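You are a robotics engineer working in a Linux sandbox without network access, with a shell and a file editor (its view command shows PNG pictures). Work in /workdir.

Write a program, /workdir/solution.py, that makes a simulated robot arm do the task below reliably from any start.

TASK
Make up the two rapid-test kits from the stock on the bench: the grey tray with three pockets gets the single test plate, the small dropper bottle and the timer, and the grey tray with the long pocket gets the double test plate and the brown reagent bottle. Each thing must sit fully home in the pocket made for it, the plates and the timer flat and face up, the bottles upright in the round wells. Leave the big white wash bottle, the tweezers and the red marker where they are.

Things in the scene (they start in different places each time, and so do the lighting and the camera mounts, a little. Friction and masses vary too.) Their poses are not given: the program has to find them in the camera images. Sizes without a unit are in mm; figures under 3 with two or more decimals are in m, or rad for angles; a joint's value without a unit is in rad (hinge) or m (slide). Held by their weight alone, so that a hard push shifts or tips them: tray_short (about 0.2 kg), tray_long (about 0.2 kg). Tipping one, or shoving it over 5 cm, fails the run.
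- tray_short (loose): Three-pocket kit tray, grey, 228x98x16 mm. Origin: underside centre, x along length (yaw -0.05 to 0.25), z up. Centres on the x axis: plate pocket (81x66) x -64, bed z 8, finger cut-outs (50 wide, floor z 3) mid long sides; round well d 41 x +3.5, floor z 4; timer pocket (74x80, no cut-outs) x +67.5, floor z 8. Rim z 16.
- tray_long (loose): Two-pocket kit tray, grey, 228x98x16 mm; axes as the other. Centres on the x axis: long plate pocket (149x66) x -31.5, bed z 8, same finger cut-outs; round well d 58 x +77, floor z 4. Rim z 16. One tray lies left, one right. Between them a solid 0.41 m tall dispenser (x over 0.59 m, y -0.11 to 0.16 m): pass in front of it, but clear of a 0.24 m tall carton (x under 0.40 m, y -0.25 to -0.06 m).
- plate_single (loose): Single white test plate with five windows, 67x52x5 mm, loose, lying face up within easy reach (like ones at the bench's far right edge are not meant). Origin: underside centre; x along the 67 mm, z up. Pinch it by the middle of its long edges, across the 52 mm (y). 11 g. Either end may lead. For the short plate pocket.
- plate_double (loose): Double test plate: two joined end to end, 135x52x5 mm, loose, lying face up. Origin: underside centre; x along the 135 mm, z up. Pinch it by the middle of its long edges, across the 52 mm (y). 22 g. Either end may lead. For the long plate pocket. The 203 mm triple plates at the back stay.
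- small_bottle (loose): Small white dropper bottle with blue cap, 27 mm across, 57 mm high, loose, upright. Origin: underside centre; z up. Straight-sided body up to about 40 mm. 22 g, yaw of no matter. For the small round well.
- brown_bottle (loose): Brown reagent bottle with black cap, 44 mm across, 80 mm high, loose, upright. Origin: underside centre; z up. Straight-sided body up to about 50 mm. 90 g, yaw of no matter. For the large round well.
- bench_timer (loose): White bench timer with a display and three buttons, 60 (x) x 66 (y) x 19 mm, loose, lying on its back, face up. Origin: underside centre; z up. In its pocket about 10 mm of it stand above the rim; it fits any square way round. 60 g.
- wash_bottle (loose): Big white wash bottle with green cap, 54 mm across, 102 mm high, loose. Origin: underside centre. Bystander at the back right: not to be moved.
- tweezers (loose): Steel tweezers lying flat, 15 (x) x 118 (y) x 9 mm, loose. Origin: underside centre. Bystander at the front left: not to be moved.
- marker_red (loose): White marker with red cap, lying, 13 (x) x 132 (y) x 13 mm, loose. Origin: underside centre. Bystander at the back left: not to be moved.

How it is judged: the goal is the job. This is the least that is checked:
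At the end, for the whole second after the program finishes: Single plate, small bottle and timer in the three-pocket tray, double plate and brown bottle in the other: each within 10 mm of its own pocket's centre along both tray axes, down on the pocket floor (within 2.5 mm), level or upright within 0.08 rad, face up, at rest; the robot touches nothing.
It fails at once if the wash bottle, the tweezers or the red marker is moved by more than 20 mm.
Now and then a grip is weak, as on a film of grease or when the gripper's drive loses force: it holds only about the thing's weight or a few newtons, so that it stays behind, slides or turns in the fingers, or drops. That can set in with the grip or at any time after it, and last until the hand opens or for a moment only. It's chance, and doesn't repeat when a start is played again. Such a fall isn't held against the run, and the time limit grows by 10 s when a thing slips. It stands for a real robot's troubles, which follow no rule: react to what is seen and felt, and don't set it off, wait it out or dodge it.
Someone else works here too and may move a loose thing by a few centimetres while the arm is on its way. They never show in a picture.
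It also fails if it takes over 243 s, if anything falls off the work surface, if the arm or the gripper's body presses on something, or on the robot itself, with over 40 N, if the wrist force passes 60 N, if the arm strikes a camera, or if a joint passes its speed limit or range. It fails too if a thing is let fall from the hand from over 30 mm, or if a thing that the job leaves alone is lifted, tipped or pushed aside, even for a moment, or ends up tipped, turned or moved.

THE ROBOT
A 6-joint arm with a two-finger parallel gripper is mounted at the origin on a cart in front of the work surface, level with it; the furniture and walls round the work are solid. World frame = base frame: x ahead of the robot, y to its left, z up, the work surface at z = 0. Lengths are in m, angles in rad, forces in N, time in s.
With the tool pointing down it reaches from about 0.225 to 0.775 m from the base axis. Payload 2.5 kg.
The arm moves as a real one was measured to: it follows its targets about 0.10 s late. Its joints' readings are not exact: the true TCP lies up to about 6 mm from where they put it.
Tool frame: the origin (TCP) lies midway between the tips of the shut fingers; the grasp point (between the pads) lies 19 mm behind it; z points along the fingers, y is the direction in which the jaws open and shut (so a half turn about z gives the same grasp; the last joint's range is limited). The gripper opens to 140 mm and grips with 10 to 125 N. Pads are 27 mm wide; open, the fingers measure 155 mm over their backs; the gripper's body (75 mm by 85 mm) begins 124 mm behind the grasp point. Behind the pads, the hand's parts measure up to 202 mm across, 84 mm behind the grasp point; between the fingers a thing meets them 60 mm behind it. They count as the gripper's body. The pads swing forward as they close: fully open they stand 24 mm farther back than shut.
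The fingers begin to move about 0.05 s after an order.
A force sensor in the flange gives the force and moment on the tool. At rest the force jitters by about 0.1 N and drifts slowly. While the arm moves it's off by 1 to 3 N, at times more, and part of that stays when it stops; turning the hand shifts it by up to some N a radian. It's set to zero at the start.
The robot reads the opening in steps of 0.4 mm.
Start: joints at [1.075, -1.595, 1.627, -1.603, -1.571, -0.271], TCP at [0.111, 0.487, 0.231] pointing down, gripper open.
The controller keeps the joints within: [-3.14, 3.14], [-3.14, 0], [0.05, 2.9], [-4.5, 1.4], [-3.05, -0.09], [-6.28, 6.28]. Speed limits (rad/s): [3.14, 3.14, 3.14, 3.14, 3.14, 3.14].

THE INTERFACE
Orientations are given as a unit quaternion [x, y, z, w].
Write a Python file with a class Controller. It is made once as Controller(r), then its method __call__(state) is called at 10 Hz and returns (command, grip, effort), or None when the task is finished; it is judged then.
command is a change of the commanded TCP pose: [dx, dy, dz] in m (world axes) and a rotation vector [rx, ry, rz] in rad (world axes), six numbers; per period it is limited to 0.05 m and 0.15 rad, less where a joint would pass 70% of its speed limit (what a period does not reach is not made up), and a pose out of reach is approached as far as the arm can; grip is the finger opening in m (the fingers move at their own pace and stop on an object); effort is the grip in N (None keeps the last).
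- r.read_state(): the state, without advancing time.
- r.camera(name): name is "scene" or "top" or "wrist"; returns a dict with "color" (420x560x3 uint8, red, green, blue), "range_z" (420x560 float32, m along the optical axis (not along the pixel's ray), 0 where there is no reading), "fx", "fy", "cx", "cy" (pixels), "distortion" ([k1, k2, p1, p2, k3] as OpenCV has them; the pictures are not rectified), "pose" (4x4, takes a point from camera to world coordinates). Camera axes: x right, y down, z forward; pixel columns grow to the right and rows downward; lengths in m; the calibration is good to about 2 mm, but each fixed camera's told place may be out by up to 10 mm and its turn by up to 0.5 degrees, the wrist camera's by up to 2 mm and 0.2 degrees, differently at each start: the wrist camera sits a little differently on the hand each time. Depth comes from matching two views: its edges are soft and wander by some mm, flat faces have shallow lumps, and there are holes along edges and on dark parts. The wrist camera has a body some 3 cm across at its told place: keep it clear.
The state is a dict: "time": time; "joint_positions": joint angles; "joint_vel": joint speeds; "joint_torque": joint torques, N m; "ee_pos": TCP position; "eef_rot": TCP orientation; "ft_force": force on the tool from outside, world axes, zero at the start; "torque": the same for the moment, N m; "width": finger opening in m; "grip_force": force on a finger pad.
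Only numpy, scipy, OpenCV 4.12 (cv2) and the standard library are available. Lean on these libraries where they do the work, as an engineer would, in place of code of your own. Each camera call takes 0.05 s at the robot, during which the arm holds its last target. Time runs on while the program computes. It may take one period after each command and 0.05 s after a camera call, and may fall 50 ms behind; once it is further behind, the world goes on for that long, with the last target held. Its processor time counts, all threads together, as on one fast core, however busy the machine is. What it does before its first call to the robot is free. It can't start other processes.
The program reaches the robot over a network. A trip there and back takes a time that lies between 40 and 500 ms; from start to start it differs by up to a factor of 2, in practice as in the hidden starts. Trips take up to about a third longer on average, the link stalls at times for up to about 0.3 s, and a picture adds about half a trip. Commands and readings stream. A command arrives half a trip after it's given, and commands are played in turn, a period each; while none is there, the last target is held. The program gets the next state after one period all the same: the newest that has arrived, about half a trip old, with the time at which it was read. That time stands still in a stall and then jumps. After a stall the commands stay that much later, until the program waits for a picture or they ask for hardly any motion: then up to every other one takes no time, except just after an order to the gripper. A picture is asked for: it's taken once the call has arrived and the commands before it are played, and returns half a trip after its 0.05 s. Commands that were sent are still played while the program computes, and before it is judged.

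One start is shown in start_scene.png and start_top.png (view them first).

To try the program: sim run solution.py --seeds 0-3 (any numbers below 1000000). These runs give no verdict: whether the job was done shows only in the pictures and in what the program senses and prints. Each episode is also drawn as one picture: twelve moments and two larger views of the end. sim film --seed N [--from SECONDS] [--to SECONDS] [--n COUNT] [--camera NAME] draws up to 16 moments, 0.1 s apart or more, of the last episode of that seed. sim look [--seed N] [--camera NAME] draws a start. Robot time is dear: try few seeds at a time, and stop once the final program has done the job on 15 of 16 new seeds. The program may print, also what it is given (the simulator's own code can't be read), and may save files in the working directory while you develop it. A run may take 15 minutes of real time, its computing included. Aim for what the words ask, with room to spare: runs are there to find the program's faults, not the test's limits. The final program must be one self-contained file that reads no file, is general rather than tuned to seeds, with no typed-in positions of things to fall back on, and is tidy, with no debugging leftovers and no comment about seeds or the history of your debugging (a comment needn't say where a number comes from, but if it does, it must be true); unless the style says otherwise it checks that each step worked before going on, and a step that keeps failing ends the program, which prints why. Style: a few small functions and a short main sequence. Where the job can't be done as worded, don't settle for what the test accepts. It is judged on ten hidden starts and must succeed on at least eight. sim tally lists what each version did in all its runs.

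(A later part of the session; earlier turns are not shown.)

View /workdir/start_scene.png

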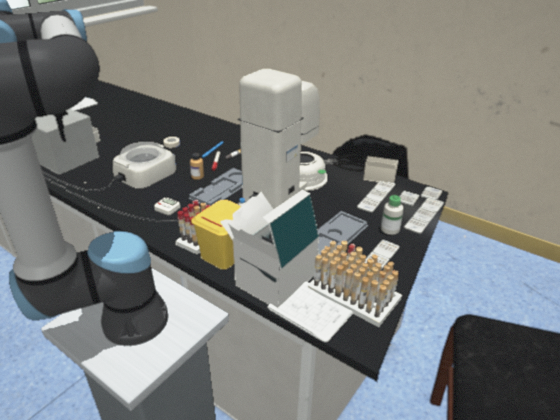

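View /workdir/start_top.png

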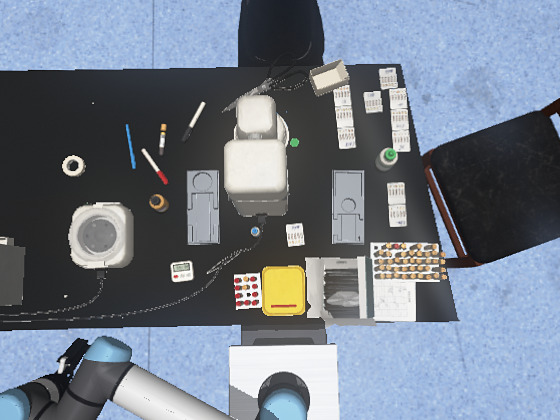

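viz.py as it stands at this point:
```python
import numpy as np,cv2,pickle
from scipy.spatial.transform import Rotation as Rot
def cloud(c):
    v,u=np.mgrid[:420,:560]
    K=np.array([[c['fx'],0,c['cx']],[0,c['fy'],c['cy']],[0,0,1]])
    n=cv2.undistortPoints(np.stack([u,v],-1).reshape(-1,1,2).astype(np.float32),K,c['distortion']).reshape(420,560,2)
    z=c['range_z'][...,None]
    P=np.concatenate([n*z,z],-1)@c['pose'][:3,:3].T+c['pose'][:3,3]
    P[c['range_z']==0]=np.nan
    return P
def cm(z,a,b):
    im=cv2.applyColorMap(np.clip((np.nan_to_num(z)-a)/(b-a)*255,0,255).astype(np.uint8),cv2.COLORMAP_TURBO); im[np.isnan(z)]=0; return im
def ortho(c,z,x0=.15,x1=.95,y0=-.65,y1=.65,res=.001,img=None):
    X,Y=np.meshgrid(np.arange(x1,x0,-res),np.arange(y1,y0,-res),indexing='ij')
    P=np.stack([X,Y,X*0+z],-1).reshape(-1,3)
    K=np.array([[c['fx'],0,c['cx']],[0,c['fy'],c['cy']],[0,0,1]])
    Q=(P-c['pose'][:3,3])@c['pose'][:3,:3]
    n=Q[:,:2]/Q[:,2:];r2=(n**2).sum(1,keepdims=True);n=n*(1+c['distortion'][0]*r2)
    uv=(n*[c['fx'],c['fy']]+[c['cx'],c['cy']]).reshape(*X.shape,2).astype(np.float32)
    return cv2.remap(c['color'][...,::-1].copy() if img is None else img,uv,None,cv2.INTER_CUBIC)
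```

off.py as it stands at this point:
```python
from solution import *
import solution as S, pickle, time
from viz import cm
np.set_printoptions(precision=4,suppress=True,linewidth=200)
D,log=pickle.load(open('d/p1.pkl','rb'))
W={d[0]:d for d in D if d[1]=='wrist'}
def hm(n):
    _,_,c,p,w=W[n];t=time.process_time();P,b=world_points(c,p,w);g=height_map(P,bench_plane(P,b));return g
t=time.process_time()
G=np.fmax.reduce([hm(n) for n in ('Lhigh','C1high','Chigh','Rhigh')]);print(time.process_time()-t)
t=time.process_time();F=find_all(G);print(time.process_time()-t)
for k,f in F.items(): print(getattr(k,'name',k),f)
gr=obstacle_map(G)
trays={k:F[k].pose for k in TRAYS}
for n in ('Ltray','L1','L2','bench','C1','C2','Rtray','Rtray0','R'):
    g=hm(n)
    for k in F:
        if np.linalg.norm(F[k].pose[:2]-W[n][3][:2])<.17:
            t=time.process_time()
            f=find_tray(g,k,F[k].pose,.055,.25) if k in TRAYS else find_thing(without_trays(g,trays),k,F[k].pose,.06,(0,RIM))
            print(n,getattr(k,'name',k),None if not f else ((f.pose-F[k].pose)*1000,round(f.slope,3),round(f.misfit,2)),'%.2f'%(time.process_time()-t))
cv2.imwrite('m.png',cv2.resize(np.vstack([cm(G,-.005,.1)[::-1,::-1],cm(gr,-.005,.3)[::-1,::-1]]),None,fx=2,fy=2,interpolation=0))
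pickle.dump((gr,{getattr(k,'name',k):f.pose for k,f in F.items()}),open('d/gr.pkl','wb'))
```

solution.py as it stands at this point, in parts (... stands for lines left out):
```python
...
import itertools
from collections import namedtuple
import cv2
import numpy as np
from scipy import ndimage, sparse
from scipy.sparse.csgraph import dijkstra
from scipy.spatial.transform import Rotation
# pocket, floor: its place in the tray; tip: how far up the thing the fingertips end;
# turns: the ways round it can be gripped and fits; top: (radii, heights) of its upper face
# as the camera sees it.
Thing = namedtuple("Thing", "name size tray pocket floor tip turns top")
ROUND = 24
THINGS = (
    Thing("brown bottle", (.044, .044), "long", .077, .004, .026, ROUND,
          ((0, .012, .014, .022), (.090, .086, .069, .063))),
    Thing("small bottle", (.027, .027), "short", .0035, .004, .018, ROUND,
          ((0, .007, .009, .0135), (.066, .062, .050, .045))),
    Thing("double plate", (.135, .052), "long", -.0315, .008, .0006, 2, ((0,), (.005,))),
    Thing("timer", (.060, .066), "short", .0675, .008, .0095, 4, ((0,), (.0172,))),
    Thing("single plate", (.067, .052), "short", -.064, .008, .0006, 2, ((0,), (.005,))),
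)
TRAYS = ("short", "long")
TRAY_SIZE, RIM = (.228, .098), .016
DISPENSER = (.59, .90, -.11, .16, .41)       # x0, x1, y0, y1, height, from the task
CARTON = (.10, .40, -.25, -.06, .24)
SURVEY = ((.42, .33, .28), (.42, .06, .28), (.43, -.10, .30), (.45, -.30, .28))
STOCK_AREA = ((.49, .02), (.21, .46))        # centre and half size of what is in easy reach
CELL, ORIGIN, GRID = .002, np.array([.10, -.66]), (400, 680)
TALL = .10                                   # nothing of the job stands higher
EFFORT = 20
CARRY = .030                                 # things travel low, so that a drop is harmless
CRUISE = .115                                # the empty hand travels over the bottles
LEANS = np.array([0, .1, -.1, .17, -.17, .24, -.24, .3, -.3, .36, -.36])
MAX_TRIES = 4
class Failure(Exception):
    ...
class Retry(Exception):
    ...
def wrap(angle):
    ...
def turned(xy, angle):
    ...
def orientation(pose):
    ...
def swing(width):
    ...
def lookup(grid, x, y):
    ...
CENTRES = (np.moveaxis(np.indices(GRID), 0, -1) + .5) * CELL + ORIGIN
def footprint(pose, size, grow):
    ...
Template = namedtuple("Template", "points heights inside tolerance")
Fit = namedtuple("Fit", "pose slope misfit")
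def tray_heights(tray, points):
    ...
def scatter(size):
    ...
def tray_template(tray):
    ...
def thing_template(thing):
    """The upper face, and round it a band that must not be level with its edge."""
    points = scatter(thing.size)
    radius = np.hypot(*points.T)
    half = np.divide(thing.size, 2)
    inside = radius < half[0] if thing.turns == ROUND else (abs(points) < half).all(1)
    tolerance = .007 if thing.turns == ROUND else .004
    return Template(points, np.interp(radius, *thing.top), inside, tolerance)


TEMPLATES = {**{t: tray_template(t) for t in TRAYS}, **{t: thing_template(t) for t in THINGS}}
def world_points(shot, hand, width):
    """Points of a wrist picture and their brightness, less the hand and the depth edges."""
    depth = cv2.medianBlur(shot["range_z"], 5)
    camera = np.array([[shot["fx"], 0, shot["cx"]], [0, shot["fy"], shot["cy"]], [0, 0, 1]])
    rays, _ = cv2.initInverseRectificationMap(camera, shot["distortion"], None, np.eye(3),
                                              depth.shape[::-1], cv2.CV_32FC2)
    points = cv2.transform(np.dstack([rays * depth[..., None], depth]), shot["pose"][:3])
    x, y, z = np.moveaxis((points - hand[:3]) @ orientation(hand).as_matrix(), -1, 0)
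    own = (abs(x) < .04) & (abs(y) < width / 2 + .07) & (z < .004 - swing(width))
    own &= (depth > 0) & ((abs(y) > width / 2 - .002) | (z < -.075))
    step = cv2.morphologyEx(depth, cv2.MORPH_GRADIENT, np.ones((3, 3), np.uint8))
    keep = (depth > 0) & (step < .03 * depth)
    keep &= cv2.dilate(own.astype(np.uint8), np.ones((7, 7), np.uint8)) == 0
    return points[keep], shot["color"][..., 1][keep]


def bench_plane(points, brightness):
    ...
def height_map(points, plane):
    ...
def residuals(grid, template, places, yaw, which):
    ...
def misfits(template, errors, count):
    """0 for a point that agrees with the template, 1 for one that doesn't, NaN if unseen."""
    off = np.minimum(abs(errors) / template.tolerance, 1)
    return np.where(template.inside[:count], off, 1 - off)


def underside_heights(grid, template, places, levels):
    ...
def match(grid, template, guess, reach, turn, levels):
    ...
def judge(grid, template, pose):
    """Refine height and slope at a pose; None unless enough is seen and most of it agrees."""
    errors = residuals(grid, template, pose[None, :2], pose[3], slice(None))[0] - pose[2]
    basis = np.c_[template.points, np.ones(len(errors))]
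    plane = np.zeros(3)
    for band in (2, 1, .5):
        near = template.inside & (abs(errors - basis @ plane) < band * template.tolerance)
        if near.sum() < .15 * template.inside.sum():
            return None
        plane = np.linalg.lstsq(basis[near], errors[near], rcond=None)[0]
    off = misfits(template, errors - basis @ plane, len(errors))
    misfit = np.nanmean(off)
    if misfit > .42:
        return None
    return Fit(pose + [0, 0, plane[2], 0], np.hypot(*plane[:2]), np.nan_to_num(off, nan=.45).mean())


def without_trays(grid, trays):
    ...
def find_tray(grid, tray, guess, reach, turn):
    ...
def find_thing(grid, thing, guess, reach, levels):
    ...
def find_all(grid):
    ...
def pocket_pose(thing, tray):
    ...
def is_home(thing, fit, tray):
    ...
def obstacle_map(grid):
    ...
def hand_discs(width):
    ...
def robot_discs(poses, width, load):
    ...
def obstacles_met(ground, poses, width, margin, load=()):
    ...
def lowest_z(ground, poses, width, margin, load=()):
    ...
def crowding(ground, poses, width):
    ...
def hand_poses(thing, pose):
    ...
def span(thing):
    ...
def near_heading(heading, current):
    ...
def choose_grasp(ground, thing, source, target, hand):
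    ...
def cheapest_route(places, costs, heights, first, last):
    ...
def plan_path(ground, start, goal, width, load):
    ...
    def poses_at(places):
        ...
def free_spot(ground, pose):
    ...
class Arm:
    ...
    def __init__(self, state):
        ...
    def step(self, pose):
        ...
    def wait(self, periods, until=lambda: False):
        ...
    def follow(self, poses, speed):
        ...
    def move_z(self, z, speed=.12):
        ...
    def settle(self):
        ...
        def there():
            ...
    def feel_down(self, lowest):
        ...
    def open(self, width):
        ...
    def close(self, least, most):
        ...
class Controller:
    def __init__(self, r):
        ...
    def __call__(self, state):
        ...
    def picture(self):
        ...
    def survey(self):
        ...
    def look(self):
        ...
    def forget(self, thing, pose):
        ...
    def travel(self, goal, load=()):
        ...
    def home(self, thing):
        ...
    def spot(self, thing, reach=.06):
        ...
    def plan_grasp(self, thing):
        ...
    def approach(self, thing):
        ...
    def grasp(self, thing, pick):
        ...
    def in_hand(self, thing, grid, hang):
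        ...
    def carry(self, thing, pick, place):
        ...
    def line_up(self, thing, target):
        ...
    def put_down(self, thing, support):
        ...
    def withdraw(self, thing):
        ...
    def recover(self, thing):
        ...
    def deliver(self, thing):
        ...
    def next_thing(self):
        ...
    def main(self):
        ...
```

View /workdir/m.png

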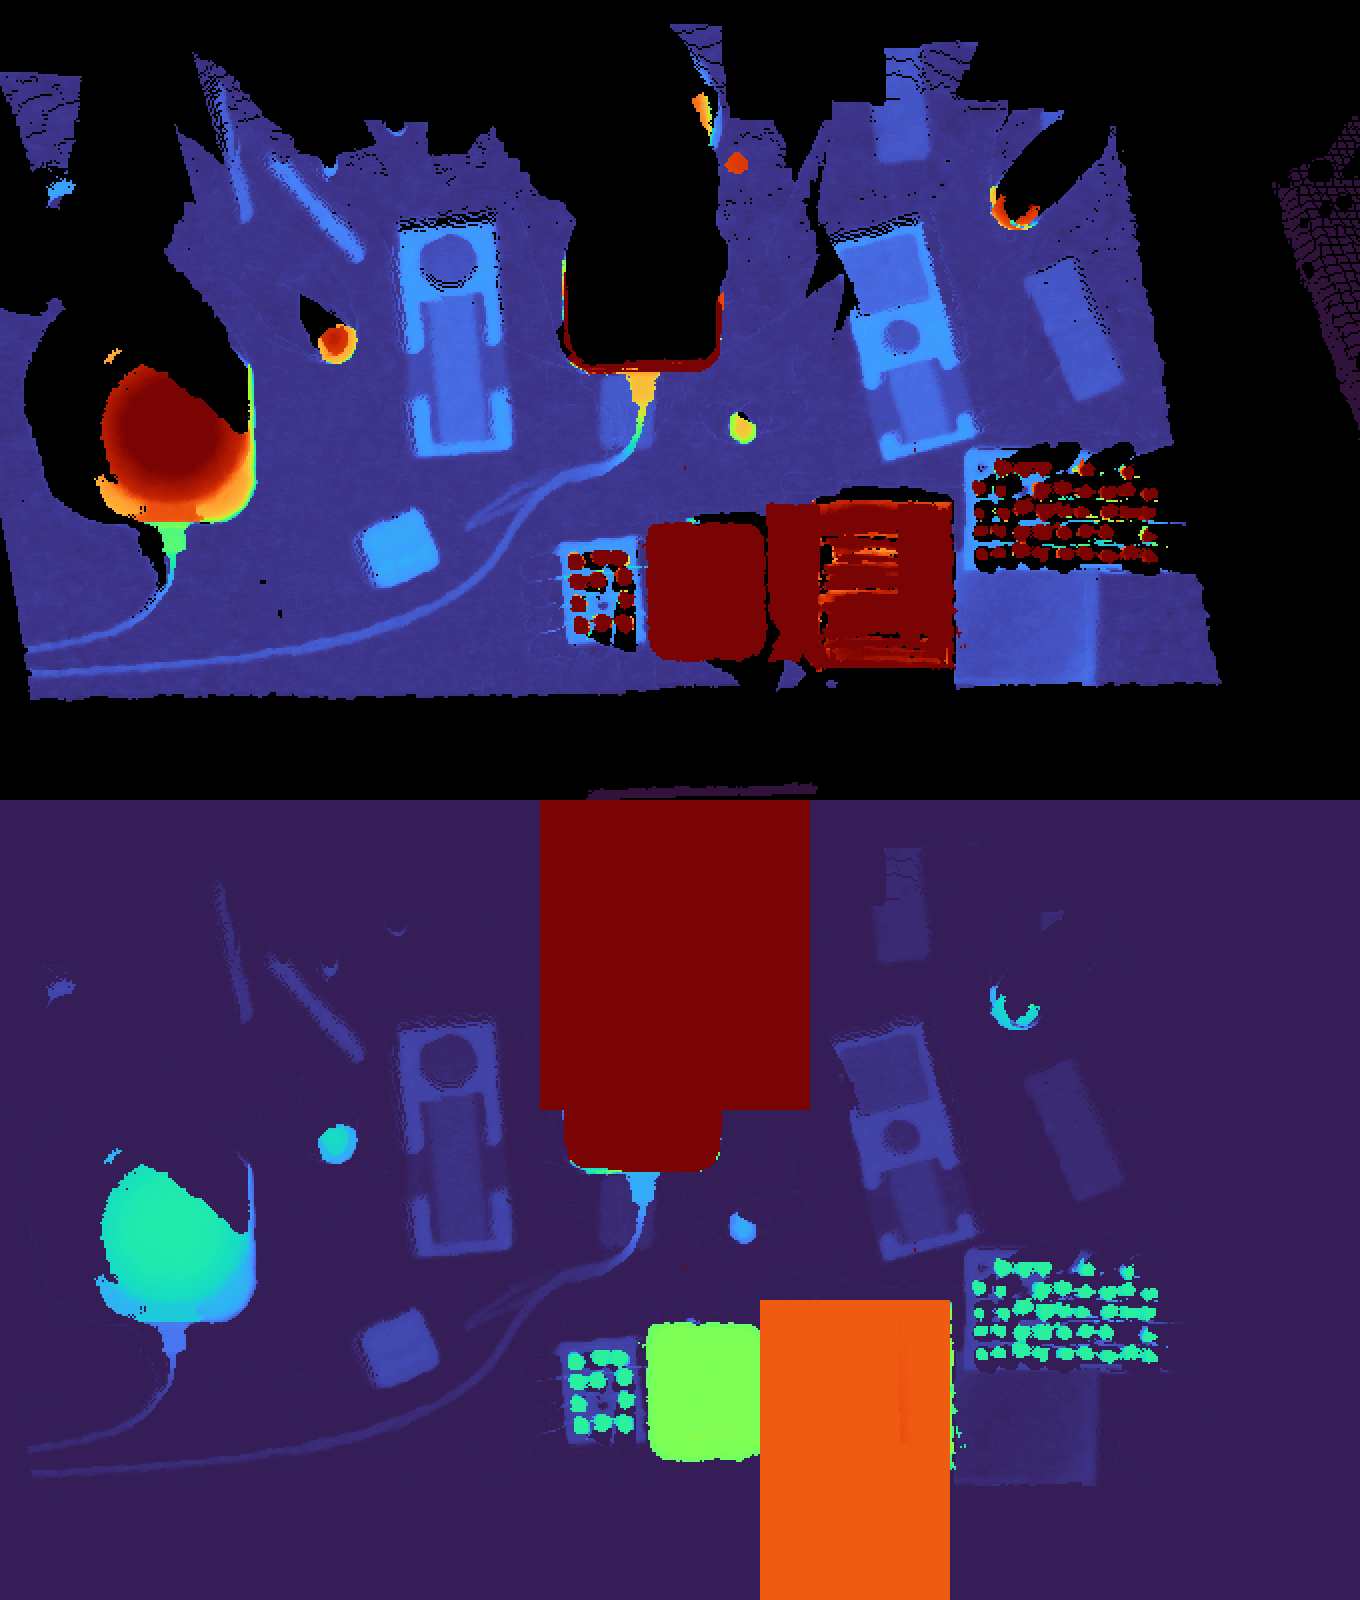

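```bash
cd /workdir; cat >> off.py <<'E'
def crop(g,k,f,top=.02,half=.06):
    sc=6;c=((f.pose[:2]-ORIGIN)/CELL).astype(int);n=int(half/CELL)
    im=cv2.resize(cm(g[c[0]-n:c[0]+n,c[1]-n:c[1]+n],-.003,top),None,fx=sc,fy=sc,interpolation=0)
    size=TRAY_SIZE if k in TRAYS else k.size
    q=turned(np.array(size)/2*[[1,1],[1,-1],[-1,-1],[-1,1]],f.pose[3])+f.pose[:2]
    q=(((q-ORIGIN)/CELL-c+n)*sc)[:,::-1]
    cv2.polylines(im,[q.astype(np.int32)],True,(255,255,255));return im
ims=[]
for k,ns,top in ((THINGS[3],('Lhigh','L2','bench','C1high'),.02),(THINGS[4],('C1','C2','C1high','Ltray'),.01),(THINGS[0],('L1','Ltray','Lhigh','C1high'),.1),(THINGS[1],('C1','C2','Rtray','Chigh'),.07)):
    row=[]
    for n in ns:
        g=hm(n);f=find_thing(g,k,F[k].pose,.03,(0,RIM)) or F[k];row.append(crop(g,k,f,top));print(k.name,n,f.pose)
    ims.append(np.hstack(row))
cv2.imwrite('m.png',np.vstack(ims))
for n in ('C1high','Rhigh'):
    _,_,c,p,w=W[n];P,b=world_points(c,p,w);T=(P-p[:3])@orientation(p).as_matrix();m=(abs(T[:,0])<.05)&(abs(T[:,1])<.12)&(T[:,2]<.06)&(P[:,0]<.5)&(P[:,0]>.41);print(n,m.sum(),T[m][:12])
from viz import cloud
c=W['L2'][2];K=np.array([[c['fx'],0,c['cx']],[0,c['fy'],c['cy']],[0,0,1]]);r,_=cv2.initInverseRectificationMap(K,c['distortion'],None,np.eye(3),(560,420),cv2.CV_32FC2);print(r[10,20],cv2.undistortPoints(np.array([[[20.,10]]]),K,c['distortion']))
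E
python3 off.py | tail -48
```

View /workdir/m.png

```text
brown bottle Fit(pose=array([0.5593, 0.3653, 0.001 , 0.1   ]), slope=np.float64(0.0908074878574238), misfit=np.float64(0.20442051926821894))
small bottle Fit(pose=array([ 0.4707, -0.0427, -0.0001,  0.1   ]), slope=np.float64(0.18624425622071342), misfit=np.float64(0.16171116357798312))
double plate Fit(pose=array([ 0.57  , -0.3747,  0.    ,  0.3963]), slope=np.float64(0.005943621363807368), misfit=np.float64(0.10655877761357795))
timer Fit(pose=array([0.3506, 0.3   , 0.0003, 0.4322]), slope=np.float64(0.004902190168243995), misfit=np.float64(0.13573806515522518))
single plate Fit(pose=array([0.488 , 0.0807, 0.0001, 0.4921]), slope=np.float64(0.048532934125810986), misfit=np.float64(0.3140611976787722))
Ltray long (array([  1.449 ,  -2.7   ,  -0.0604, -11.0211]), np.float64(0.001), np.float64(0.16)) 0.03
Ltray brown bottle (array([ 4.    , -2.7   , -0.2159,  0.    ]), np.float64(0.058), np.float64(0.23)) 0.01
L1 long (array([  3.449 ,  -4.049 ,  -0.0545, -16.5317]), np.float64(0.001), np.float64(0.22)) 0.03
L1 brown bottle (array([ 6.    , -2.7   , -0.2116,  0.    ]), np.float64(0.03), np.float64(0.23)) 0.01
L2 timer (array([  6.7   ,  -0.7   ,  -0.0821, -21.4273]), np.float64(0.005), np.float64(0.15)) 0.03
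bench long (array([  2.749 ,  -3.3   ,  -0.273 , -19.4894]), np.float64(0.004), np.float64(0.34)) 0.03
bench brown bottle None 0.00
bench timer (array([  2.6   ,  -4.    ,  -0.0453, -36.042 ]), np.float64(0.003), np.float64(0.14)) 0.03
C1 small bottle (array([ 2.    , -0.7   , -0.0263,  0.    ]), np.float64(0.114), np.float64(0.22)) 0.01
C1 single plate (array([   1.4   ,   -8.7   ,    0.0764, -491.4809]), np.float64(0.005), np.float64(0.22)) 0.03
C2 small bottle (array([ 1.3   , -0.7   ,  0.1794,  0.    ]), np.float64(0.036), np.float64(0.2)) 0.01
C2 single plate (array([  -1.3   ,   -8.    ,    0.0542, -556.7284]), np.float64(0.009), np.float64(0.24)) 0.03
Rtray short (array([-2.6   , -2.    , -0.075 , -5.5106]), np.float64(0.001), np.float64(0.17)) 0.03
Rtray double plate (array([-3.3   , -1.3   , -0.097 , 17.9001]), np.float64(0.002), np.float64(0.13)) 0.07
Rtray0 short (array([-3.349 ,  0.7   , -0.0679, -6.9894]), np.float64(0.0), np.float64(0.17)) 0.03
Rtray0 double plate (array([-2.6   ,  2.    , -0.0562, 17.9001]), np.float64(0.001), np.float64(0.09)) 0.06
R short (array([ -5.349 ,   1.3   ,  -0.0661, -13.9789]), np.float64(0.002), np.float64(0.21)) 0.03
R double plate (array([-6.   ,  2.   ,  0.046,  8.95 ]), np.float64(0.002), np.float64(0.1)) 0.06
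timer Lhigh [0.3546 0.3    0.0001 0.3781]
timer L2 [0.3573 0.2993 0.0002 0.4108]
timer bench [0.3532 0.296  0.0002 0.3961]
timer C1high [0.3526 0.3006 0.0002 2.0931]
single plate C1 [0.4894 0.072  0.0002 0.0006]
single plate C2 [ 0.4867  0.0727  0.0002 -0.0646]
single plate C1high [ 0.488   0.0734  0.     -0.0159]
single plate Ltray [ 0.4921  0.0707 -0.      0.0335]
brown bottle L1 [0.5653 0.3626 0.0008 0.1   ]
brown bottle Ltray [0.5633 0.3626 0.0008 0.1   ]
brown bottle Lhigh [0.5633 0.3653 0.0006 0.1   ]
brown bottle C1high [0.56   0.366  0.0006 0.1   ]
small bottle C1 [ 0.4727 -0.0434 -0.0001  0.1   ]
small bottle C2 [ 0.472  -0.0434  0.0001  0.1   ]
small bottle Rtray [ 0.4694 -0.0447 -0.0005  0.1   ]
small bottle Chigh [ 0.472  -0.0427 -0.0009  0.1   ]
C1high 0 []
Rhigh 7 [[ 0.0016  0.0345 -0.038 ]
 [ 0.0007  0.0347 -0.0372]
 [-0.0001  0.0349 -0.0369]
 [-0.0066  0.0342 -0.023 ]
 [-0.0066  0.0349 -0.023 ]
 [-0.0019  0.0349 -0.0343]
 [-0.001   0.035  -0.0363]]
[-0.7753 -0.6223] [[[-0.7753 -0.6223]]]
```

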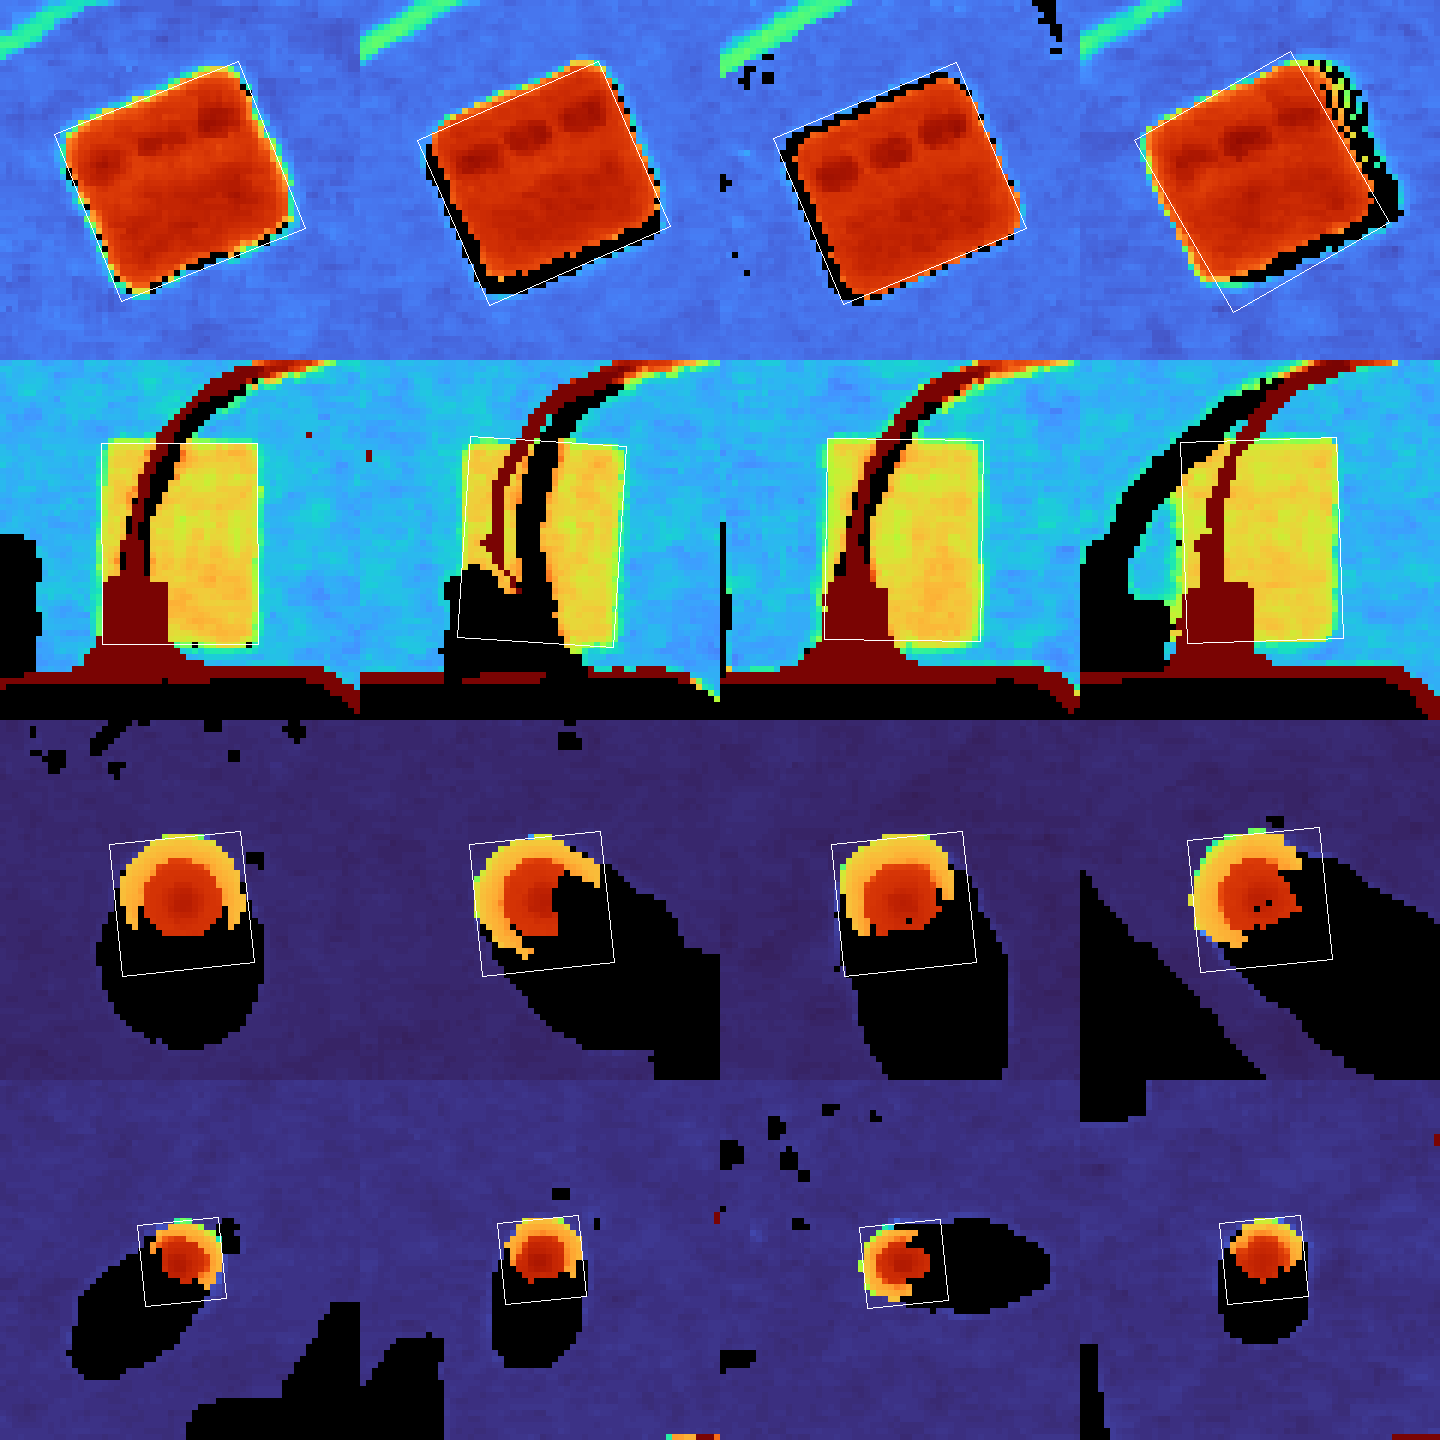

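```bash
cd /workdir; python3 - <<'E'
s=open('solution.py').read()
def rep(a,b):
    global s
    assert s.count(a)==1,a
    s=s.replace(a,b)
rep("""    own = (abs(x) < .04) & (abs(y) < width / 2 + .07) & (z < .004 - swing(width))
    own &= (depth > 0) & ((abs(y) > width / 2 - .002) | (z < -.075))
""","""    pads = (abs(x) < .019) & (abs(y) > width / 2 - .006) & (z < .006 - swing(width))
    links = (abs(x) < .04) & (z < -.072)
    own = (pads | links) & (abs(y) < .11) & (depth > 0)
""")
rep("""    keep = (depth > 0) & (step < .03 * depth)
    keep &= cv2.dilate(own.astype(np.uint8), np.ones((7, 7), np.uint8)) == 0
""","""    keep = (depth > 0) & (step < .04 * depth) & ~ndimage.maximum_filter(own, 7)
    keep = cv2.morphologyEx(keep.astype(np.uint8), cv2.MORPH_OPEN, np.ones((3, 3), np.uint8)) > 0
""")
rep("""    off = np.minimum(abs(errors) / template.tolerance, 1)
    return np.where(template.inside[:count], off, 1 - off)
""","""    off = np.minimum(abs(errors) / template.tolerance, 1)
    off[errors > .014] = np.nan                          # something else is in the way
    return np.where(template.inside[:count], off, np.fmax(1 - off, 0))
""")
rep("""    half = np.divide(thing.size, 2)
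""","""    half = np.divide(thing.size, 2) - (.002 if thing.turns == 4 else 0)   # the timer is rounded
""")
rep("near.sum() < .15 *","near.sum() < .2 *")
rep("""    misfit = np.nanmean(off)
    if misfit > .42:
""","""    if max(np.nanmean(part) for part in (off, off[template.inside])) > .42:
""")
open('solution.py','w').write(s)
E
python3 off.py | cut -c1-170
cat > off2.py <<'E'
from solution import *
import pickle,time
from viz import cm
np.set_printoptions(precision=3,suppress=True,linewidth=200)
gr,F=pickle.load(open('d/gr.pkl','rb'))
for t in THINGS: gr[footprint(F[t.name],t.size,.005)&(gr<.1)]=0
slots=dict(L1=(.565,.365),L2=(.353,.3),C1=(.488,.075),C2=(.472,-.043))
tr=dict(L=F['long'],R=F['short'])
im=cv2.resize(cm(gr,-.005,.3),None,fx=2,fy=2,interpolation=0)
for t in THINGS:
  for sn,xy in (slots.items() if t.name!='double plate' else [('R',F[t.name][:2])]):
    for tn,tp in tr.items():
      src=np.r_[xy,0,.15];g=gr.copy();g[footprint(src,t.size,.005)&(g<.1)]=0
      t0=time.process_time()
      pick,place,aw=choose_grasp(g,t,src,pocket_pose(t,tp),np.array([0,0,0,np.pi,0]));t1=time.process_time()
      hang=pick[2];o=np.stack(np.meshgrid(np.linspace(-.5,.5,3+int(t.size[0]/.03))*t.size[0],np.linspace(-.5,.5,3)*t.size[1]),-1).reshape(-1,2)
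      load=np.c_[o,np.full(len(o),-hang)]
      a=pick.copy();a[2]=hang+CARRY;b=place.copy();b[2]=hang+CARRY
      P=plan_path(g,a,b,span(t),load)
      print('%-13s %s>%s head %.2f>%.2f lean %.2f awk %.1f pickcost %.1f | z %.3f max %.3f mean %.3f end %.3f len %.2f  t %.2f %.2f'%(t.name,sn,tn,pick[3],place[3],pick[4],aw,crowding(g,pick[None],span(t)+.018)[0],P[0,2]-hang,P[:,2].max()-hang,P[:,2].mean()-hang,P[-1,2]-hang,np.linalg.norm(np.diff(P[:,:3],axis=0),axis=1).sum(),t1-t0,time.process_time()-t1))
      cv2.polylines(im,[((P[:,:2]-ORIGIN)/CELL*2)[:,::-1].astype(np.int32)],False,(255,255,255))
print(free_spot(gr,np.array([.5,.1,0,0])))
cv2.imwrite('m.png',im[::-1,::-1])
E
python3 off2.py
```

View /workdir/m.png

```text
0.23806965000000002
brown bottle  L1>L head 3.03>2.98 lean 0.36 awk 0.0 pickcost 0.0 | z 0.030 max 0.030 mean 0.030 end 0.030 len 0.14  t 0.04 0.04
brown bottle  L1>R head 3.29>4.45 lean 0.10 awk 0.0 pickcost 0.0 | z 0.030 max 0.166 mean 0.074 end 0.030 len 0.82  t 0.03 0.08
brown bottle  L2>L head 3.03>2.98 lean 0.36 awk 0.0 pickcost 0.0 | z 0.030 max 0.030 mean 0.030 end 0.030 len 0.30  t 0.03 0.03
brown bottle  L2>R head 3.29>4.45 lean 0.10 awk 0.0 pickcost 0.0 | z 0.030 max 0.166 mean 0.077 end 0.030 len 0.77  t 0.03 0.08
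brown bottle  C1>L head 2.77>2.98 lean 0.36 awk 11.5 pickcost 13.3 | z 0.030 max 0.037 mean 0.031 end 0.030 len 0.30  t 0.03 0.04
brown bottle  C1>R head 3.03>4.45 lean 0.10 awk 0.0 pickcost 1.8 | z 0.144 max 0.166 mean 0.094 end 0.030 len 0.44  t 0.03 0.05
brown bottle  C2>L head 1.98>0.10 lean -0.36 awk 0.0 pickcost 0.5 | z 0.193 max 0.252 mean 0.111 end 0.030 len 0.65  t 0.03 0.06
brown bottle  C2>R head 4.34>4.45 lean 0.10 awk 0.0 pickcost 0.5 | z 0.030 max 0.030 mean 0.030 end 0.030 len 0.23  t 0.03 0.04
small bottle  L1>L head 3.03>2.98 lean 0.10 awk 0.0 pickcost 0.0 | z 0.030 max 0.030 mean 0.030 end 0.030 len 0.12  t 0.03 0.03
small bottle  L1>R head 3.55>3.14 lean -0.10 awk 0.0 pickcost 0.0 | z 0.030 max 0.266 mean 0.121 end 0.030 len 0.92  t 0.03 0.05
small bottle  L2>L head 3.03>2.98 lean 0.10 awk 0.0 pickcost 0.0 | z 0.030 max 0.030 mean 0.030 end 0.030 len 0.23  t 0.03 0.03
small bottle  L2>R head 3.03>3.14 lean -0.10 awk 0.0 pickcost 0.0 | z 0.030 max 0.173 mean 0.090 end 0.030 len 0.74  t 0.03 0.05
small bottle  C1>L head 3.03>2.98 lean 0.10 awk 0.4 pickcost 4.2 | z 0.043 max 0.043 mean 0.032 end 0.030 len 0.21  t 0.03 0.03
small bottle  C1>R head 2.51>2.62 lean 0.36 awk 0.0 pickcost 3.8 | z 0.214 max 0.246 mean 0.151 end 0.030 len 0.43  t 0.03 0.04
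small bottle  C2>L head 4.34>4.03 lean 0.10 awk 0.5 pickcost 0.5 | z 0.056 max 0.173 mean 0.106 end 0.030 len 0.52  t 0.03 0.04
small bottle  C2>R head 1.98>2.10 lean -0.24 awk 0.0 pickcost 0.0 | z 0.030 max 0.030 mean 0.030 end 0.030 len 0.19  t 0.03 0.03
double plate  R>L head 3.29>3.25 lean 0.00 awk 0.0 pickcost 0.0 | z 0.030 max 0.329 mean 0.180 end 0.030 len 1.03  t 0.03 0.05
double plate  R>R head 0.15>0.26 lean 0.00 awk 30.0 pickcost 0.0 | z 0.030 max 0.045 mean 0.039 end 0.033 len 0.20  t 0.03 0.03
timer         L1>L head 3.29>3.25 lean 0.30 awk 0.0 pickcost 0.0 | z 0.030 max 0.030 mean 0.030 end 0.030 len 0.13  t 0.03 0.04
timer         L1>R head 1.72>-1.31 lean 0.24 awk 0.0 pickcost 0.0 | z 0.030 max 0.329 mean 0.150 end 0.030 len 1.06  t 0.03 0.09
timer         L2>L head 3.29>3.25 lean 0.30 awk 0.0 pickcost 0.0 | z 0.030 max 0.030 mean 0.030 end 0.030 len 0.29  t 0.03 0.03
timer         L2>R head 1.72>1.83 lean -0.24 awk 0.0 pickcost 0.0 | z 0.030 max 0.329 mean 0.169 end 0.030 len 0.94  t 0.03 0.06
timer         C1>L head 3.29>3.25 lean 0.24 awk 25.0 pickcost 19.0 | z 0.197 max 0.217 mean 0.096 end 0.030 len 0.40  t 0.03 0.04
timer         C1>R head 3.29>-1.31 lean 0.17 awk 5.5 pickcost 4.0 | z 0.290 max 0.328 mean 0.214 end 0.030 len 0.75  t 0.03 0.08
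timer         C2>L head 1.72>0.10 lean -0.36 awk 0.0 pickcost 15.5 | z 0.307 max 0.329 mean 0.175 end 0.030 len 0.57  t 0.03 0.06
timer         C2>R head 1.72>1.83 lean -0.36 awk 0.0 pickcost 15.5 | z 0.030 max 0.033 mean 0.030 end 0.030 len 0.23  t 0.03 0.04
single plate  L1>L head 3.29>3.25 lean 0.00 awk 0.0 pickcost 0.0 | z 0.030 max 0.030 mean 0.030 end 0.030 len 0.16  t 0.03 0.03
single plate  L1>R head 3.29>0.26 lean 0.10 awk 27.4 pickcost 0.0 | z 0.030 max 0.329 mean 0.146 end 0.030 len 1.03  t 0.03 0.09
single plate  L2>L head 3.29>3.25 lean -0.10 awk 0.0 pickcost 0.1 | z 0.030 max 0.030 mean 0.030 end 0.030 len 0.16  t 0.03 0.03
single plate  L2>R head 0.15>0.26 lean 0.10 awk 27.4 pickcost 0.1 | z 0.030 max 0.252 mean 0.138 end 0.030 len 0.84  t 0.03 0.05
single plate  C1>L head 3.29>3.25 lean 0.10 awk 0.0 pickcost 2.5 | z 0.058 max 0.073 mean 0.041 end 0.030 len 0.22  t 0.03 0.03
single plate  C1>R head 3.29>0.26 lean 0.10 awk 27.4 pickcost 2.5 | z 0.275 max 0.329 mean 0.183 end 0.030 len 0.59  t 0.03 0.05
single plate  C2>L head 0.15>0.10 lean -0.10 awk 0.0 pickcost 41.5 | z 0.304 max 0.329 mean 0.243 end 0.048 len 0.46  t 0.03 0.03
single plate  C2>R head 3.29>0.26 lean 0.10 awk 49.9 pickcost 64.0 | z 0.044 max 0.056 mean 0.042 end 0.030 len 0.27  t 0.03 0.04
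[0.383 0.293 0.    0.   ]
Traceback (most recent call last):
  File "/workdir/off.py", line 11, in <module>
    t=time.process_time();F=find_all(G);print(time.process_time()-t)
                            ~~~~~~~~^^^
  File "/workdir/solution.py", line 275, in find_all
    raise Failure(f"the {thing.name} is not to be seen the right way up")
solution.Failure: the small bottle is not to be seen the right way up
```

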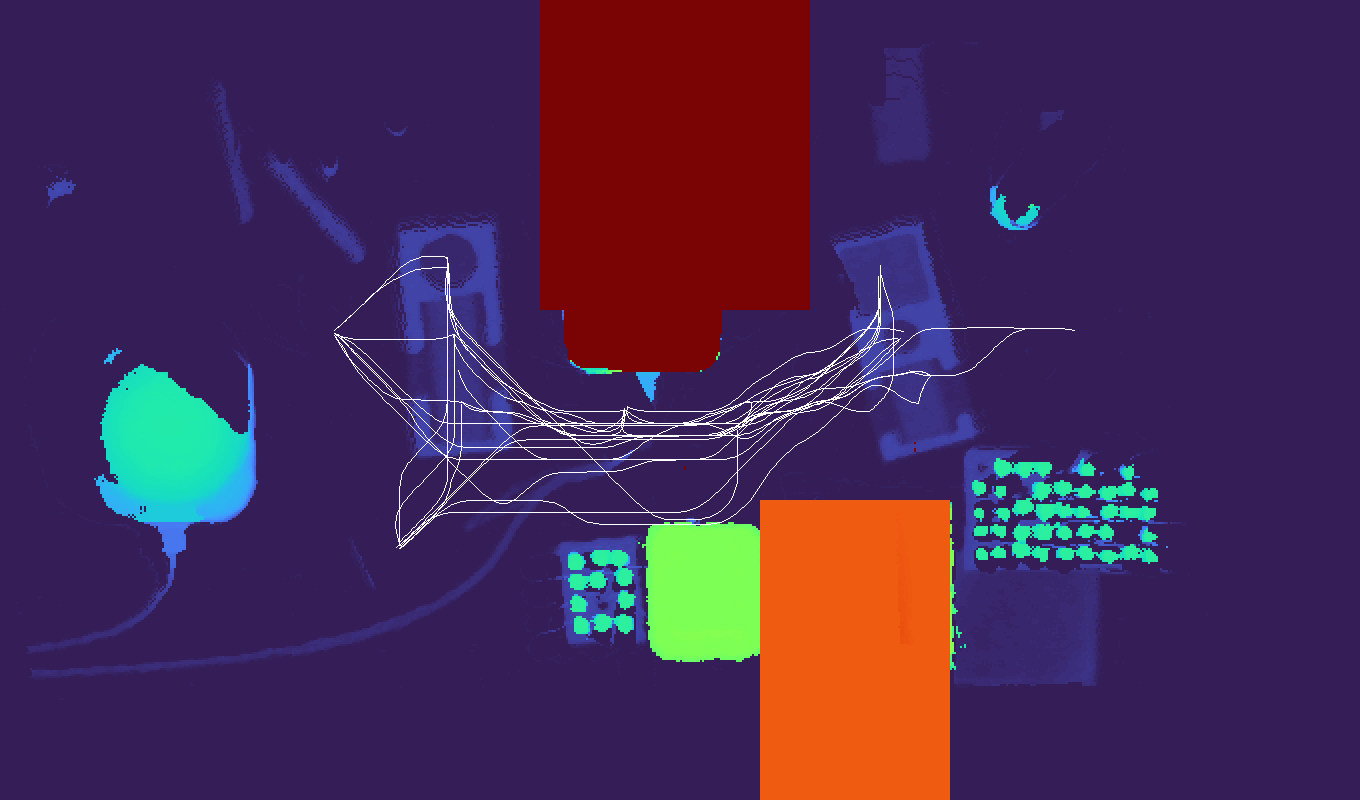

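```bash
cd /workdir; python3 - <<'E'
s=open('solution.py').read()
def rep(a,b):
    global s
    assert s.count(a)==1,a
    s=s.replace(a,b)
rep("((0, .012, .014, .022), (.090, .086, .069, .063))","((0, .0135, .014, .022), (.090, .086, .069, .064))")
rep("((0, .007, .009, .0135), (.066, .062, .050, .045))","((0, .0085, .009, .0135), (.066, .061, .050, .046))")
rep("    if max(np.nanmean(part) for part in (off, off[template.inside])) > .42:","    if np.nanmean(off) > .4 or np.nanmean(off[template.inside]) > .55:")
open('solution.py','w').write(s)
E
python3 off.py | cut -c1-170; python3 off2.py
```

```text
0.23321745000000005
1.0316505699999998
short Fit(pose=array([ 0.56  , -0.2018,  0.0002,  0.2625]), slope=np.float64(0.0025912000767934554), misfit=np.float64(0.24272609351779004))
long Fit(pose=array([0.5607, 0.2452, 0.0002, 0.104 ]), slope=np.float64(0.00278438196683338), misfit=np.float64(0.23723289295241928))
brown bottle Fit(pose=array([0.56  , 0.3653, 0.0005, 0.1   ]), slope=np.float64(0.07253802706960111), misfit=np.float64(0.13771546206508226))
small bottle Fit(pose=array([0.5159, 0.0547, 0.0019, 0.1   ]), slope=np.float64(0.03159131273042854), misfit=np.float64(0.16175533754915838))
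double plate Fit(pose=array([ 0.57  , -0.374 ,  0.    ,  0.4052]), slope=np.float64(0.004785069547430814), misfit=np.float64(0.0980419515214089))
timer Fit(pose=array([0.3513, 0.3   , 0.0004, 0.3961]), slope=np.float64(0.0029518084006930553), misfit=np.float64(0.11555951692060995))
single plate Fit(pose=array([0.4873, 0.074 , 0.0004, 0.0018]), slope=np.float64(0.007200481684265392), misfit=np.float64(0.18819096066746582))
Ltray long (array([ 1.3   , -2.7   , -0.0638, -5.5106]), np.float64(0.001), np.float64(0.17)) 0.03
Ltray brown bottle (array([ 3.3   , -2.    , -0.1658,  0.    ]), np.float64(0.043), np.float64(0.13)) 0.01
L1 long (array([  3.449 ,  -4.749 ,  -0.078 , -16.5317]), np.float64(0.001), np.float64(0.23)) 0.03
L1 brown bottle (array([ 5.3   , -2.7   , -0.2164,  0.    ]), np.float64(0.041), np.float64(0.11)) 0.01
L2 timer (array([ 2.7   , -0.7   , -0.1446, 18.021 ]), np.float64(0.006), np.float64(0.11)) 0.03
bench long (array([  3.449 ,  -5.4   ,  -0.4385, -36.0211]), np.float64(0.005), np.float64(0.35)) 0.03
bench brown bottle None 0.00
bench timer (array([ 3.4   , -2.7   , -0.1363, 50.6567]), np.float64(0.002), np.float64(0.1)) 0.03
C1 small bottle (array([ 1.9   ,  0.    , -0.5266,  0.    ]), np.float64(0.011), np.float64(0.16)) 0.01
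C1 single plate (array([ 2.    , -2.    , -0.2393,  0.    ]), np.float64(0.005), np.float64(0.15)) 0.03
C2 small bottle None 0.00
C2 single plate (array([ 0.    , -1.3   , -0.2414, 16.4636]), np.float64(0.007), np.float64(0.18)) 0.03
Rtray short (array([-3.3   , -2.    , -0.0794,  0.    ]), np.float64(0.001), np.float64(0.18)) 0.03
Rtray double plate (array([-2.7   , -2.    , -0.0883,  8.95  ]), np.float64(0.002), np.float64(0.1)) 0.07
Rtray0 short (array([-3.349 ,  0.7   , -0.0603, -6.9894]), np.float64(0.001), np.float64(0.18)) 0.03
Rtray0 double plate (array([-2.7   ,  1.3   , -0.0467,  8.95  ]), np.float64(0.001), np.float64(0.08)) 0.07
R short (array([-5.349 ,  1.3   , -0.05  , -8.4683]), np.float64(0.001), np.float64(0.22)) 0.03
R double plate (array([-6.   ,  0.7  ,  0.049,  8.95 ]), np.float64(0.001), np.float64(0.09)) 0.06
timer Lhigh [0.354  0.3    0.0001 0.4288]
timer L2 [0.354  0.2993 0.0002 0.4142]
timer bench [0.3547 0.2973 0.0002 0.4468]
timer C1high [0.3493 0.2993 0.0002 0.4468]
single plate C1 [0.4893 0.072  0.0002 0.0018]
single plate C2 [0.4873 0.0727 0.0002 0.0183]
single plate C1high [ 0.488   0.0734  0.     -0.0146]
single plate Ltray [ 0.492   0.0693 -0.     -0.0311]
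brown bottle L1 [0.5653 0.3626 0.0003 0.1   ]
brown bottle Ltray [0.5633 0.3633 0.0004 0.1   ]
brown bottle Lhigh [0.564  0.366  0.0001 0.1   ]
brown bottle C1high [0.56   0.366  0.0002 0.1   ]
small bottle C1 [0.5178 0.0547 0.0013 0.1   ]
small bottle C2 [0.5159 0.0547 0.0019 0.1   ]
small bottle Rtray [0.5159 0.0547 0.0019 0.1   ]
small bottle Chigh [0.5159 0.0547 0.0019 0.1   ]
C1high 0 []
Rhigh 0 []
[-0.7753 -0.6223] [[[-0.7753 -0.6223]]]
brown bottle  L1>L head 3.03>2.98 lean 0.36 awk 0.0 pickcost 0.0 | z 0.030 max 0.030 mean 0.030 end 0.030 len 0.14  t 0.05 0.04
brown bottle  L1>R head 3.29>3.67 lean 0.10 awk 0.0 pickcost 0.0 | z 0.030 max 0.077 mean 0.039 end 0.030 len 0.70  t 0.03 0.06
brown bottle  L2>L head 3.03>2.98 lean 0.36 awk 0.0 pickcost 0.0 | z 0.030 max 0.030 mean 0.030 end 0.030 len 0.30  t 0.03 0.03
brown bottle  L2>R head 3.29>3.67 lean 0.10 awk 0.0 pickcost 0.0 | z 0.030 max 0.077 mean 0.040 end 0.030 len 0.66  t 0.03 0.06
brown bottle  C1>L head 3.29>3.25 lean 0.36 awk 0.5 pickcost 0.5 | z 0.030 max 0.035 mean 0.030 end 0.030 len 0.29  t 0.03 0.04
brown bottle  C1>R head 3.03>3.67 lean 0.17 awk 0.0 pickcost 0.1 | z 0.030 max 0.077 mean 0.046 end 0.030 len 0.39  t 0.03 0.04
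brown bottle  C2>L head 1.98>0.10 lean -0.36 awk 0.5 pickcost 0.5 | z 0.051 max 0.088 mean 0.041 end 0.030 len 0.45  t 0.03 0.06
brown bottle  C2>R head 2.77>3.67 lean 0.10 awk 0.0 pickcost 0.0 | z 0.030 max 0.030 mean 0.030 end 0.030 len 0.23  t 0.03 0.04
small bottle  L1>L head 3.03>2.98 lean 0.10 awk 0.0 pickcost 0.0 | z 0.030 max 0.030 mean 0.030 end 0.030 len 0.12  t 0.03 0.03
small bottle  L1>R head 3.03>3.14 lean 0.00 awk 0.0 pickcost 0.0 | z 0.030 max 0.077 mean 0.039 end 0.030 len 0.70  t 0.03 0.04
small bottle  L2>L head 3.03>2.98 lean 0.10 awk 0.0 pickcost 0.0 | z 0.030 max 0.030 mean 0.030 end 0.030 len 0.23  t 0.03 0.03
small bottle  L2>R head 3.03>3.14 lean 0.00 awk 0.0 pickcost 0.0 | z 0.030 max 0.077 mean 0.041 end 0.030 len 0.63  t 0.03 0.05
small bottle  C1>L head 3.29>3.25 lean 0.17 awk 0.0 pickcost 0.0 | z 0.030 max 0.030 mean 0.030 end 0.030 len 0.20  t 0.03 0.03
small bottle  C1>R head 3.29>3.40 lean 0.17 awk 0.0 pickcost 0.0 | z 0.030 max 0.077 mean 0.044 end 0.030 len 0.34  t 0.03 0.04
small bottle  C2>L head 2.77>2.72 lean 0.10 awk 0.0 pickcost 0.0 | z 0.030 max 0.035 mean 0.030 end 0.030 len 0.32  t 0.03 0.04
small bottle  C2>R head 2.77>2.88 lean 0.00 awk 0.0 pickcost 0.0 | z 0.030 max 0.030 mean 0.030 end 0.030 len 0.19  t 0.03 0.03
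double plate  R>L head 3.29>3.25 lean 0.00 awk 0.0 pickcost 0.0 | z 0.030 max 0.186 mean 0.069 end 0.030 len 0.85  t 0.03 0.05
double plate  R>R head 3.29>3.40 lean 0.00 awk 0.0 pickcost 0.0 | z 0.030 max 0.030 mean 0.030 end 0.030 len 0.18  t 0.03 0.03
timer         L1>L head 3.29>3.25 lean 0.30 awk 0.0 pickcost 0.0 | z 0.030 max 0.030 mean 0.030 end 0.030 len 0.13  t 0.03 0.03
timer         L1>R head 1.72>-1.31 lean 0.10 awk 0.0 pickcost 0.0 | z 0.030 max 0.077 mean 0.042 end 0.030 len 0.72  t 0.03 0.09
timer         L2>L head 3.29>3.25 lean 0.30 awk 0.0 pickcost 0.0 | z 0.030 max 0.030 mean 0.030 end 0.030 len 0.29  t 0.03 0.03
timer         L2>R head 1.72>1.83 lean -0.17 awk 0.0 pickcost 0.0 | z 0.030 max 0.109 mean 0.047 end 0.030 len 0.69  t 0.03 0.05
timer         C1>L head 3.29>3.25 lean 0.30 awk 0.0 pickcost 0.5 | z 0.030 max 0.035 mean 0.031 end 0.030 len 0.30  t 0.03 0.03
timer         C1>R head 3.29>-1.31 lean 0.17 awk 0.0 pickcost 0.5 | z 0.030 max 0.077 mean 0.046 end 0.030 len 0.50  t 0.03 0.07
timer         C2>L head 1.72>0.10 lean -0.36 awk 0.0 pickcost 15.5 | z 0.155 max 0.177 mean 0.061 end 0.030 len 0.48  t 0.03 0.05
timer         C2>R head 1.72>1.83 lean -0.36 awk 0.0 pickcost 15.5 | z 0.030 max 0.030 mean 0.030 end 0.030 len 0.23  t 0.03 0.03
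single plate  L1>L head 3.29>3.25 lean 0.00 awk 0.0 pickcost 0.0 | z 0.030 max 0.030 mean 0.030 end 0.030 len 0.16  t 0.03 0.03
single plate  L1>R head 0.15>0.26 lean 0.00 awk 0.0 pickcost 0.0 | z 0.030 max 0.149 mean 0.053 end 0.030 len 0.77  t 0.03 0.04
single plate  L2>L head 3.29>3.25 lean 0.10 awk 0.1 pickcost 0.3 | z 0.030 max 0.030 mean 0.030 end 0.030 len 0.16  t 0.03 0.03
single plate  L2>R head 3.29>3.40 lean -0.10 awk 0.3 pickcost 0.5 | z 0.030 max 0.077 mean 0.043 end 0.030 len 0.61  t 0.03 0.04
single plate  C1>L head 3.29>3.25 lean 0.17 awk 0.0 pickcost 0.5 | z 0.030 max 0.035 mean 0.031 end 0.030 len 0.19  t 0.03 0.03
single plate  C1>R head 3.29>0.26 lean 0.17 awk 0.0 pickcost 0.5 | z 0.030 max 0.077 mean 0.050 end 0.030 len 0.38  t 0.03 0.05
single plate  C2>L head 0.15>0.10 lean -0.10 awk 0.0 pickcost 23.5 | z 0.198 max 0.210 mean 0.091 end 0.030 len 0.41  t 0.03 0.03
single plate  C2>R head 0.15>0.26 lean -0.10 awk 0.0 pickcost 23.5 | z 0.198 max 0.198 mean 0.090 end 0.030 len 0.27  t 0.03 0.03
[0.519 0.351 0.    0.   ]
```

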